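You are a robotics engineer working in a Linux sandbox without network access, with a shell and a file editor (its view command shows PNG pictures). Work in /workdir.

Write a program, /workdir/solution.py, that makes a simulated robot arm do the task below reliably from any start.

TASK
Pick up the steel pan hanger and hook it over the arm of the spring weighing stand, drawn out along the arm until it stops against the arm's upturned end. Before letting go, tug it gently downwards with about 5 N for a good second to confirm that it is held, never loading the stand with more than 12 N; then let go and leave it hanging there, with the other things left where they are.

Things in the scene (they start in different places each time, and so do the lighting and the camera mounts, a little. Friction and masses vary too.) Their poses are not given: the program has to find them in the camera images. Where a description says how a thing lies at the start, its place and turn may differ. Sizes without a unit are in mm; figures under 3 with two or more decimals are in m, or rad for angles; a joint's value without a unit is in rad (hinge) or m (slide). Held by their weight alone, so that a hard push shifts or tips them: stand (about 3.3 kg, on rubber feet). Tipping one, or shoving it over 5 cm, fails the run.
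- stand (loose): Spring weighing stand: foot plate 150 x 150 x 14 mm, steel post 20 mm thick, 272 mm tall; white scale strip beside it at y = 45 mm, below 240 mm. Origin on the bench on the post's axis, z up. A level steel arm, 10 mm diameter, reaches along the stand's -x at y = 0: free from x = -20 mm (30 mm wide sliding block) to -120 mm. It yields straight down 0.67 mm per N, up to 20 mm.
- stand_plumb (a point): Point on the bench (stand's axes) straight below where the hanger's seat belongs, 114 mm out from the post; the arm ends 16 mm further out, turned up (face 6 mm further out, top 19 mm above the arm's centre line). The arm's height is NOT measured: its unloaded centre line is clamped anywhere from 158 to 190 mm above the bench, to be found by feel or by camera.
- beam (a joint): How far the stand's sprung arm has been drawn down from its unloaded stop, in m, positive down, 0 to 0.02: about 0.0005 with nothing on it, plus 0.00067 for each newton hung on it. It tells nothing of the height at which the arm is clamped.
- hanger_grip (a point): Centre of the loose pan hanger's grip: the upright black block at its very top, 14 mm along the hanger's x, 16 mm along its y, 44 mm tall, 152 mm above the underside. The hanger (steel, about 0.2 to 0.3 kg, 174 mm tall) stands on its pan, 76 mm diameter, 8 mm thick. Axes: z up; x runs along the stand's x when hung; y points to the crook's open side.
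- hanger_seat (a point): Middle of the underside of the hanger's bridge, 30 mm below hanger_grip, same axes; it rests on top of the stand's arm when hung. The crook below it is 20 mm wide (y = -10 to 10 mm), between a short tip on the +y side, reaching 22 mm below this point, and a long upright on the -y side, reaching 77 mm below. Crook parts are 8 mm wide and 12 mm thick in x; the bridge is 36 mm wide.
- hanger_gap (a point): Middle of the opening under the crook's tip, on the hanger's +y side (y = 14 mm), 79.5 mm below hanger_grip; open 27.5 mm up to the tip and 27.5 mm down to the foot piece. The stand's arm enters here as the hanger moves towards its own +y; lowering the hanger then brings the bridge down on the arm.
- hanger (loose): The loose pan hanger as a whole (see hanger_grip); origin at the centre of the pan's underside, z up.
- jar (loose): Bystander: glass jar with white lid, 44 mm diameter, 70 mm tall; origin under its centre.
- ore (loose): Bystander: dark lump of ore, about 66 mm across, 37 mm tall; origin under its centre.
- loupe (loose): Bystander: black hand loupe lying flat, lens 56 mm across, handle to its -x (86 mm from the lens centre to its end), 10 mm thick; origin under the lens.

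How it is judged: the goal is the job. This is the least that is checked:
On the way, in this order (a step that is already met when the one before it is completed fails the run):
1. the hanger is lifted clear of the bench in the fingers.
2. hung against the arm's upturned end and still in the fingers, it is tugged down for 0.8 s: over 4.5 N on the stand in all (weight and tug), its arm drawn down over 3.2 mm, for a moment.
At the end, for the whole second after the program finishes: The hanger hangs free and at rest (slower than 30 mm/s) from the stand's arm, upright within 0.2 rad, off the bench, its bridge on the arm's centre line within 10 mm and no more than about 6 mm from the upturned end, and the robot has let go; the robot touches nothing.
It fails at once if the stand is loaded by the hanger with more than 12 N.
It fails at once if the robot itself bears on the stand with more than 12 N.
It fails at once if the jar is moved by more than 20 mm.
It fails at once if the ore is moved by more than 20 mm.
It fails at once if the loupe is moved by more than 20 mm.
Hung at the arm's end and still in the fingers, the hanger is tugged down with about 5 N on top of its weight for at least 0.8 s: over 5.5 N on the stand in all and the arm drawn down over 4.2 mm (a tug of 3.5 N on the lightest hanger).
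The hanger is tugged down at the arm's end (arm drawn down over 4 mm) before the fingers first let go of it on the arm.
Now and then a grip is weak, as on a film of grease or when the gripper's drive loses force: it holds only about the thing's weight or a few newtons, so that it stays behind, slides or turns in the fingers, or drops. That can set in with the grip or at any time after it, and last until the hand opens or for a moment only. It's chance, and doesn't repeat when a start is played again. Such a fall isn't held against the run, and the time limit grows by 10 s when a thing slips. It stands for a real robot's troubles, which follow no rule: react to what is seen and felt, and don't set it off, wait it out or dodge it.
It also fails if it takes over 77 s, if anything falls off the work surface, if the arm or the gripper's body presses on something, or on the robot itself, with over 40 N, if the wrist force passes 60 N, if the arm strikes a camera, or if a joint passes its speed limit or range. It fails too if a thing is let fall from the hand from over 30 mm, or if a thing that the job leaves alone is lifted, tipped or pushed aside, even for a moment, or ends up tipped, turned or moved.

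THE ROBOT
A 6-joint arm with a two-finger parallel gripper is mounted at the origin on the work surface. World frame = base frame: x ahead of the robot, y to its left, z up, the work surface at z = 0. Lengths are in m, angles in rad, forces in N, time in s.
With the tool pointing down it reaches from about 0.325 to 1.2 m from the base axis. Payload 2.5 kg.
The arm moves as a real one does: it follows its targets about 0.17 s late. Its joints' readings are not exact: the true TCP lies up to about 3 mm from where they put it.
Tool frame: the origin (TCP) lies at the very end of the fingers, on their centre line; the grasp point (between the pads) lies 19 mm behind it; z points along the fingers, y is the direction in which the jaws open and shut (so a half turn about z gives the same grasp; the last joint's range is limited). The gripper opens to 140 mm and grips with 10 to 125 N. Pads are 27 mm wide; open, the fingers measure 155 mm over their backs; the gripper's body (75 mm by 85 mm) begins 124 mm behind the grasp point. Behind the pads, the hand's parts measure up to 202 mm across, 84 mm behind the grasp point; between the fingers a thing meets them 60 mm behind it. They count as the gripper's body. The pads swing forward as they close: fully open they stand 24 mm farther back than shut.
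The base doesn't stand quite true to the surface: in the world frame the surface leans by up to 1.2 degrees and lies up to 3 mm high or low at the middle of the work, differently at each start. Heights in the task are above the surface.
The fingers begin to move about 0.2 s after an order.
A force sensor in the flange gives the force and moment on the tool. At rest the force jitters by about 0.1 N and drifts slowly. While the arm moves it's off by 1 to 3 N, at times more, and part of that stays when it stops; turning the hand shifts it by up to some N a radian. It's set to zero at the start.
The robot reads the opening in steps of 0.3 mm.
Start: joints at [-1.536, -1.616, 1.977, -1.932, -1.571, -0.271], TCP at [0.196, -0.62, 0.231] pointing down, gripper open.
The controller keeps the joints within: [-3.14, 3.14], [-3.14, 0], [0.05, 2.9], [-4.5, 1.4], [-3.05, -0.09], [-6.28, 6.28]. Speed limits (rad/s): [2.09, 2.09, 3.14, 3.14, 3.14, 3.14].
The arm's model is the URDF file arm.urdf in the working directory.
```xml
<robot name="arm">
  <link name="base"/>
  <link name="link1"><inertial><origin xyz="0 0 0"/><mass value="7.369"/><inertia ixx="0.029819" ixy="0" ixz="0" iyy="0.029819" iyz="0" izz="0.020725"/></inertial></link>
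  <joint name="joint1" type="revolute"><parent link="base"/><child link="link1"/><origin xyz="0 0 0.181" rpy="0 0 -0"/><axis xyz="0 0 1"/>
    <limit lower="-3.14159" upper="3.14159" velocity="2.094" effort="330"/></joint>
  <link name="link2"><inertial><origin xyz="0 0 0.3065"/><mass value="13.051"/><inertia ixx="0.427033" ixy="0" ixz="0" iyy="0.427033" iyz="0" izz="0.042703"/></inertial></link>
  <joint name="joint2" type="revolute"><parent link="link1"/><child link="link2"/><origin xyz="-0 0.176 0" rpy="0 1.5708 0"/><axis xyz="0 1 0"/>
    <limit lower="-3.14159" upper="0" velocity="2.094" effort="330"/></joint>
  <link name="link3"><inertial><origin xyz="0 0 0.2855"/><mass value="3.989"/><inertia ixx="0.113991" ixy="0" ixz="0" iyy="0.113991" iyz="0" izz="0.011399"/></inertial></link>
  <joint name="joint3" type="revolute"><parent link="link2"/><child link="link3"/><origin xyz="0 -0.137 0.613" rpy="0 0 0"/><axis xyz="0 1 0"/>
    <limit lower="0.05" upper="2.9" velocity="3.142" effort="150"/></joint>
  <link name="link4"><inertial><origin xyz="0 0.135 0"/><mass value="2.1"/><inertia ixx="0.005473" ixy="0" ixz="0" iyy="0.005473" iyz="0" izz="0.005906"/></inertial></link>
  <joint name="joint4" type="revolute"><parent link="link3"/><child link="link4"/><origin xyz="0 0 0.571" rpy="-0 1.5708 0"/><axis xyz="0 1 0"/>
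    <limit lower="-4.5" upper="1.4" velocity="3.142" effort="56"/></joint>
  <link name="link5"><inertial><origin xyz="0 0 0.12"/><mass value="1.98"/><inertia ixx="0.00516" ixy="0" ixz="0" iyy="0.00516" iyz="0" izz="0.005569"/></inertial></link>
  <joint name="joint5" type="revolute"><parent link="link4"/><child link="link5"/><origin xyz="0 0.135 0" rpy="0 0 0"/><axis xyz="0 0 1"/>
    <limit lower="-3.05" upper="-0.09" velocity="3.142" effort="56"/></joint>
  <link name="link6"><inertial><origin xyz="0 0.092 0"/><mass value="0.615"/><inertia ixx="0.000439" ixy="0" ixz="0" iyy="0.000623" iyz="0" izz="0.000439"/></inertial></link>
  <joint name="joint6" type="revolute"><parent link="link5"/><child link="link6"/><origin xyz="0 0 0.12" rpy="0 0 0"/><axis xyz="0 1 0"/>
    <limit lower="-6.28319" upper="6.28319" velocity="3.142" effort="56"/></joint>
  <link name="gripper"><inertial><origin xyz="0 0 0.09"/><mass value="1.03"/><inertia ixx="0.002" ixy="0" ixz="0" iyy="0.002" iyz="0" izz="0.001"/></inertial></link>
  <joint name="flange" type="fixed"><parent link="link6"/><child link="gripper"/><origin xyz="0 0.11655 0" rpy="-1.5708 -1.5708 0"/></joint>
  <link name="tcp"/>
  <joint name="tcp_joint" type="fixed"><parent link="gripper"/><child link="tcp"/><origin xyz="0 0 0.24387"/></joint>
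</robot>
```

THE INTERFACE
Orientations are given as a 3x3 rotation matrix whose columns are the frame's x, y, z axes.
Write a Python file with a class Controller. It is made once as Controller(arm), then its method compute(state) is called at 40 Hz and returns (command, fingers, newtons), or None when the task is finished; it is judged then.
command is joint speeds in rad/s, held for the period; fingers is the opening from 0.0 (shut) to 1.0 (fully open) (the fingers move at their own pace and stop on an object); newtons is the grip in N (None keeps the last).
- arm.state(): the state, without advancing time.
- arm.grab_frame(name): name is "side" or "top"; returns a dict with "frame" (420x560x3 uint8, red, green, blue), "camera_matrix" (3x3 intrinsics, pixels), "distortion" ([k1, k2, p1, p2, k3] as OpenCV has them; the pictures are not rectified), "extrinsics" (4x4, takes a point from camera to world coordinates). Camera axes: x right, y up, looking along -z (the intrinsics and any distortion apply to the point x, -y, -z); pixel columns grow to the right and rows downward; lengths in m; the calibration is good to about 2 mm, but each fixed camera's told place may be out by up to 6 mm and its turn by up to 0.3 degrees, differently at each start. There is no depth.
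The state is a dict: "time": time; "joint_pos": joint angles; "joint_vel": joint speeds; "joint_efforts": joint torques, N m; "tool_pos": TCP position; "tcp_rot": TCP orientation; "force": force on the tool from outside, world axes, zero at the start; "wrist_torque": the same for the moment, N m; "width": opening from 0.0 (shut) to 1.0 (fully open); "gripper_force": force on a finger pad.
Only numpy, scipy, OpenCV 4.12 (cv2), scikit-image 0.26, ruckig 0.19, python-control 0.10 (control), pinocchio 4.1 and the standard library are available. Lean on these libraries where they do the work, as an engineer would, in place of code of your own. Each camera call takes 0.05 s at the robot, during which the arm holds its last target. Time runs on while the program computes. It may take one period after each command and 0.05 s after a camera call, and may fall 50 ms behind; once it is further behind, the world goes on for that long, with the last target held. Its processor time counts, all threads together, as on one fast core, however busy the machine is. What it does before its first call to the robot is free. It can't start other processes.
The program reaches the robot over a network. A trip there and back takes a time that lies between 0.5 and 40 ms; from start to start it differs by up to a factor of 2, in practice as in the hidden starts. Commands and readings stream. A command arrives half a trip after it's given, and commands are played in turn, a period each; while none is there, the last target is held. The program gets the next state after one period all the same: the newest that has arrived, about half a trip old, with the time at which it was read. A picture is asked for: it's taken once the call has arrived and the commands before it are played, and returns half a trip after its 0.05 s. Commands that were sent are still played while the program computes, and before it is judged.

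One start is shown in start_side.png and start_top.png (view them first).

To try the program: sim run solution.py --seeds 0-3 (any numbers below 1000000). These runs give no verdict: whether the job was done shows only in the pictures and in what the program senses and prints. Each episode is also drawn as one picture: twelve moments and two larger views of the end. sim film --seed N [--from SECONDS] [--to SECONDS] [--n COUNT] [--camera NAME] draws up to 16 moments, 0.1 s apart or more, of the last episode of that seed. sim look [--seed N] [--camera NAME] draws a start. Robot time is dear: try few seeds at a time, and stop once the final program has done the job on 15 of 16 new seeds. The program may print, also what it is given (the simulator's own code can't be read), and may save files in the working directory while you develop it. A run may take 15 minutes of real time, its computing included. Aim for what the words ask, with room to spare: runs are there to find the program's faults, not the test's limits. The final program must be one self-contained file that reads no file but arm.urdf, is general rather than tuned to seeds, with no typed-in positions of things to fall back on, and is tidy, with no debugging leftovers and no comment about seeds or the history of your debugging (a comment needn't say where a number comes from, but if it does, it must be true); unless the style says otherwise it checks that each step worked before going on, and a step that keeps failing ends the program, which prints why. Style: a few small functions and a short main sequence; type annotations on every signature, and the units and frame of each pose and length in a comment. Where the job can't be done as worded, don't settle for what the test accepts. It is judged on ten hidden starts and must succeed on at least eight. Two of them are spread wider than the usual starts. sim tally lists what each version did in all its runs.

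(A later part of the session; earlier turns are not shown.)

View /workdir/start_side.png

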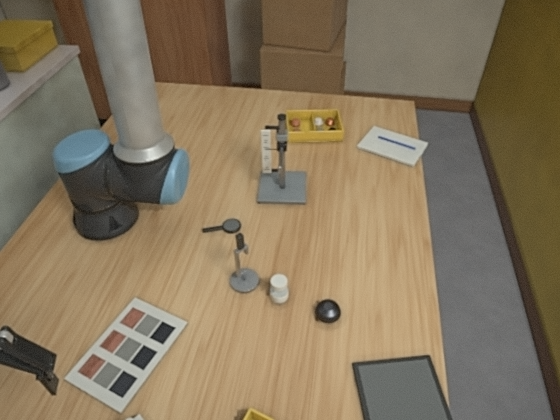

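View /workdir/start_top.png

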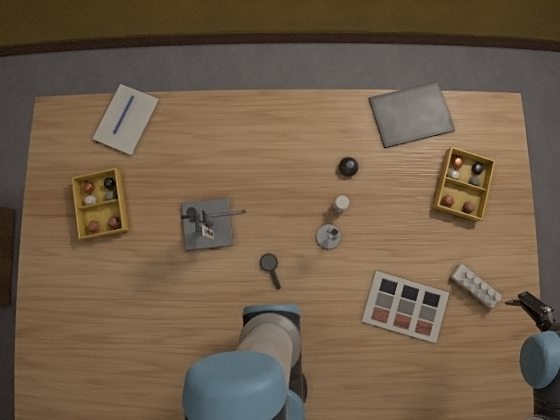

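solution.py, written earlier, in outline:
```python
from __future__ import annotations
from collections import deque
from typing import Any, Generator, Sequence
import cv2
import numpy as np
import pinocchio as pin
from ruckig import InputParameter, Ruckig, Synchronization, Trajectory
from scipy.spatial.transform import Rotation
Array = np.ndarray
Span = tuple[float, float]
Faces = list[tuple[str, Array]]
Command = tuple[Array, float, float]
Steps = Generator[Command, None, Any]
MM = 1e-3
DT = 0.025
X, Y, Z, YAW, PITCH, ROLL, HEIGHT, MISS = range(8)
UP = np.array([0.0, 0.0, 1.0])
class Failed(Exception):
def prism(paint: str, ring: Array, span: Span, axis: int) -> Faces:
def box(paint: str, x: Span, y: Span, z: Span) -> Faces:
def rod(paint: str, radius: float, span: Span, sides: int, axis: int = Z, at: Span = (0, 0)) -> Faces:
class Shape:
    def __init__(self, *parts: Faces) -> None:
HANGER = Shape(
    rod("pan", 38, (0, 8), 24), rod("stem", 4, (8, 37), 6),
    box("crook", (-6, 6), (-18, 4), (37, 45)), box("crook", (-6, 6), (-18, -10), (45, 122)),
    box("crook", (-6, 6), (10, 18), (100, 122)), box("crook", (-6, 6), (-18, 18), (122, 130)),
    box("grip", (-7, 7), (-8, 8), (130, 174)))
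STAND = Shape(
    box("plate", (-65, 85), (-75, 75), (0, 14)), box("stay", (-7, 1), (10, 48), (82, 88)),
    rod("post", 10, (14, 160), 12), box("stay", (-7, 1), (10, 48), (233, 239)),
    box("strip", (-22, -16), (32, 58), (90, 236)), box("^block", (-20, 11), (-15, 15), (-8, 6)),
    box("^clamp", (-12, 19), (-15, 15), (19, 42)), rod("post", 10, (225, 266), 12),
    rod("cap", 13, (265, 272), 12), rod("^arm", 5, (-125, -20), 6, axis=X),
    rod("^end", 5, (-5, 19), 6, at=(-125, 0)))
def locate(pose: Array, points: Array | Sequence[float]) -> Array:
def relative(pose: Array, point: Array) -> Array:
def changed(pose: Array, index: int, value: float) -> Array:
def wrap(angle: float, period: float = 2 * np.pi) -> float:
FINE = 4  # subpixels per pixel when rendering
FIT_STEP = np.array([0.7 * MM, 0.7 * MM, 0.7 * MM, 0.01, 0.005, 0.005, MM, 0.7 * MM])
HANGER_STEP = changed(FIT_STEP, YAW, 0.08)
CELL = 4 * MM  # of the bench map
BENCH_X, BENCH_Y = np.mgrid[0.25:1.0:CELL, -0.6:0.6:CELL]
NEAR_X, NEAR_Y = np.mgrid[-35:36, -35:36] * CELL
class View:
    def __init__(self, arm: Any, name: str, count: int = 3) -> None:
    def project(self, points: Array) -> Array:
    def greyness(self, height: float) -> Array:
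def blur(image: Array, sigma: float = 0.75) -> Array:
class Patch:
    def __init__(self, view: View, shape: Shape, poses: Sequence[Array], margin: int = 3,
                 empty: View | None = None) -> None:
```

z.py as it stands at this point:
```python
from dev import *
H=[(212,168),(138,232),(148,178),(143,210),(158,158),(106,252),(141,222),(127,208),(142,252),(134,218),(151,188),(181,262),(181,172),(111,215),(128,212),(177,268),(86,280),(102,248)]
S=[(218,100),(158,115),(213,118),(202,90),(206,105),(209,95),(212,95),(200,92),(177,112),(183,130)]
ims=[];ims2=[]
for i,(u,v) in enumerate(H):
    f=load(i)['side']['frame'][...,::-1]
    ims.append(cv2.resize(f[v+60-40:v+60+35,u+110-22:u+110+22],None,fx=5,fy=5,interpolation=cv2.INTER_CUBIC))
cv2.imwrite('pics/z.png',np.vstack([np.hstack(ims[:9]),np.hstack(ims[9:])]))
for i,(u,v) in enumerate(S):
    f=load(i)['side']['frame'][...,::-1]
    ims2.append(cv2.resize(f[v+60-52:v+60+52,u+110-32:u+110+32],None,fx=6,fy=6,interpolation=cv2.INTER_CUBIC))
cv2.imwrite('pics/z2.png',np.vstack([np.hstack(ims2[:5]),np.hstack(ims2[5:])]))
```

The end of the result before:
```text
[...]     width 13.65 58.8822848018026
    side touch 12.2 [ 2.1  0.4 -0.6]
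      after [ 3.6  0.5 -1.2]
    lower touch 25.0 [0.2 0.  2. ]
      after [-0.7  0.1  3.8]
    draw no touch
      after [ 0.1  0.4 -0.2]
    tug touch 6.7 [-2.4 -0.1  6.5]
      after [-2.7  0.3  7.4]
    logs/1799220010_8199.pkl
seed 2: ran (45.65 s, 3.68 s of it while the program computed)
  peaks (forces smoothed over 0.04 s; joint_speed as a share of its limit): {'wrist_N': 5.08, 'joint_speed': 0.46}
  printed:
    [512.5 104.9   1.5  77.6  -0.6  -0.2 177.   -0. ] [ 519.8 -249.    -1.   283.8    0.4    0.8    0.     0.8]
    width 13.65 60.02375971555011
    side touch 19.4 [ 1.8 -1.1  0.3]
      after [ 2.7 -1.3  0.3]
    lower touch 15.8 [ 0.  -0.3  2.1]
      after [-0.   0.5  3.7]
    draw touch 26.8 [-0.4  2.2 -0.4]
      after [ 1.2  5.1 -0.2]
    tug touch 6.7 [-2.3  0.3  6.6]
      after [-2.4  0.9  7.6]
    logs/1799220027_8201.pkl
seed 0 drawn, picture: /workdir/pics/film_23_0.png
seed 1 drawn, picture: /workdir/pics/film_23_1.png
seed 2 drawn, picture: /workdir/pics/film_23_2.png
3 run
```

View /workdir/pics/film_23_1.png

```bash
cd /workdir; python -c "import matplotlib" ; cat > plot.py <<'E'
import sys,pickle,cv2,numpy as np
from solution import *
def plot(log,t0=0):
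    log=[l for l in log if l[2]['time']>t0]
    t=np.array([l[2]['time'] for l in log]);W=1900
    x=((t-t[0])/(t[-1]-t[0])*(W-1))
    F=np.array([l[2]['force'] for l in log]);T=np.array([l[2]['wrist_torque'] for l in log])
    E=np.array([l[2]['tool_pos']-l[1][:3] for l in log])*1e3
    Gd=np.array([[l[2]['width']*140-14,l[2]['gripper_force']/20,0] for l in log])
    out=[]
    for A,rng,gr,h in((F,8,1,300),(T,1.5,.25,160),(E,4,1,120),(Gd,5,1,80)):
        im=np.full((h,W,3),255,np.uint8)
        for v in np.arange(-rng,rng,gr): y=int(h/2-v/rng*h/2);cv2.line(im,(0,y),(W,y),(225,)*3 if abs(v)>1e-6 else (120,)*3)
        for k,c in enumerate([(0,0,255),(0,160,0),(255,0,0)]): cv2.polylines(im,[np.c_[x,np.clip(h/2-A[:,k]/rng*h/2,-5,h+5)].astype(np.int32)],False,c)
        for i in range(1,len(log)):
            if log[i][0]!=log[i-1][0]: cv2.line(im,(int(x[i]),0),(int(x[i]),h),(0,0,0)); A is F and cv2.putText(im,f'{log[i][0]} {t[i]:.0f}',(int(x[i])+2,12+i%3*12),0,.4,(0,0,0))
        im[-1]=0;out.append(im)
    return np.vstack(out)
if __name__=='__main__':
    cv2.imwrite('pics/p.png',np.vstack([plot(pickle.load(open(p,'rb'))[0],3) for p in sys.argv[1:]]))
E
python plot.py logs/*_8195.pkl logs/*_8199.pkl
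cat > snaps.py <<'E'
import sys,pickle
from solution import *
rows=[]
for p in sys.argv[1:]:
    log,pics,est=pickle.load(open(p,'rb'))
    for k in (0,1):
      row=[]
      for n in('around','closed','lifted','via','stage','touch','end','free'):
        V,h=pics[n];v=V[k];c=v.project(h[:3]-[0,0,.04 if n!='free' else .12]).astype(int)
        im=cv2.getRectSubPix(v.image,(60,100 if k==0 else 60),(float(c[0]),float(c[1])))
        row.append(cv2.resize(im,None,fx=4,fy=4,interpolation=cv2.INTER_CUBIC))
      rows.append(np.hstack(row))
cv2.imwrite('pics/z.png',np.vstack(rows)[...,::-1].clip(0,255).astype(np.uint8))
E
python snaps.py logs/*_8195.pkl logs/*_8199.pkl
```

View /workdir/pics/p.png

View /workdir/pics/z.png

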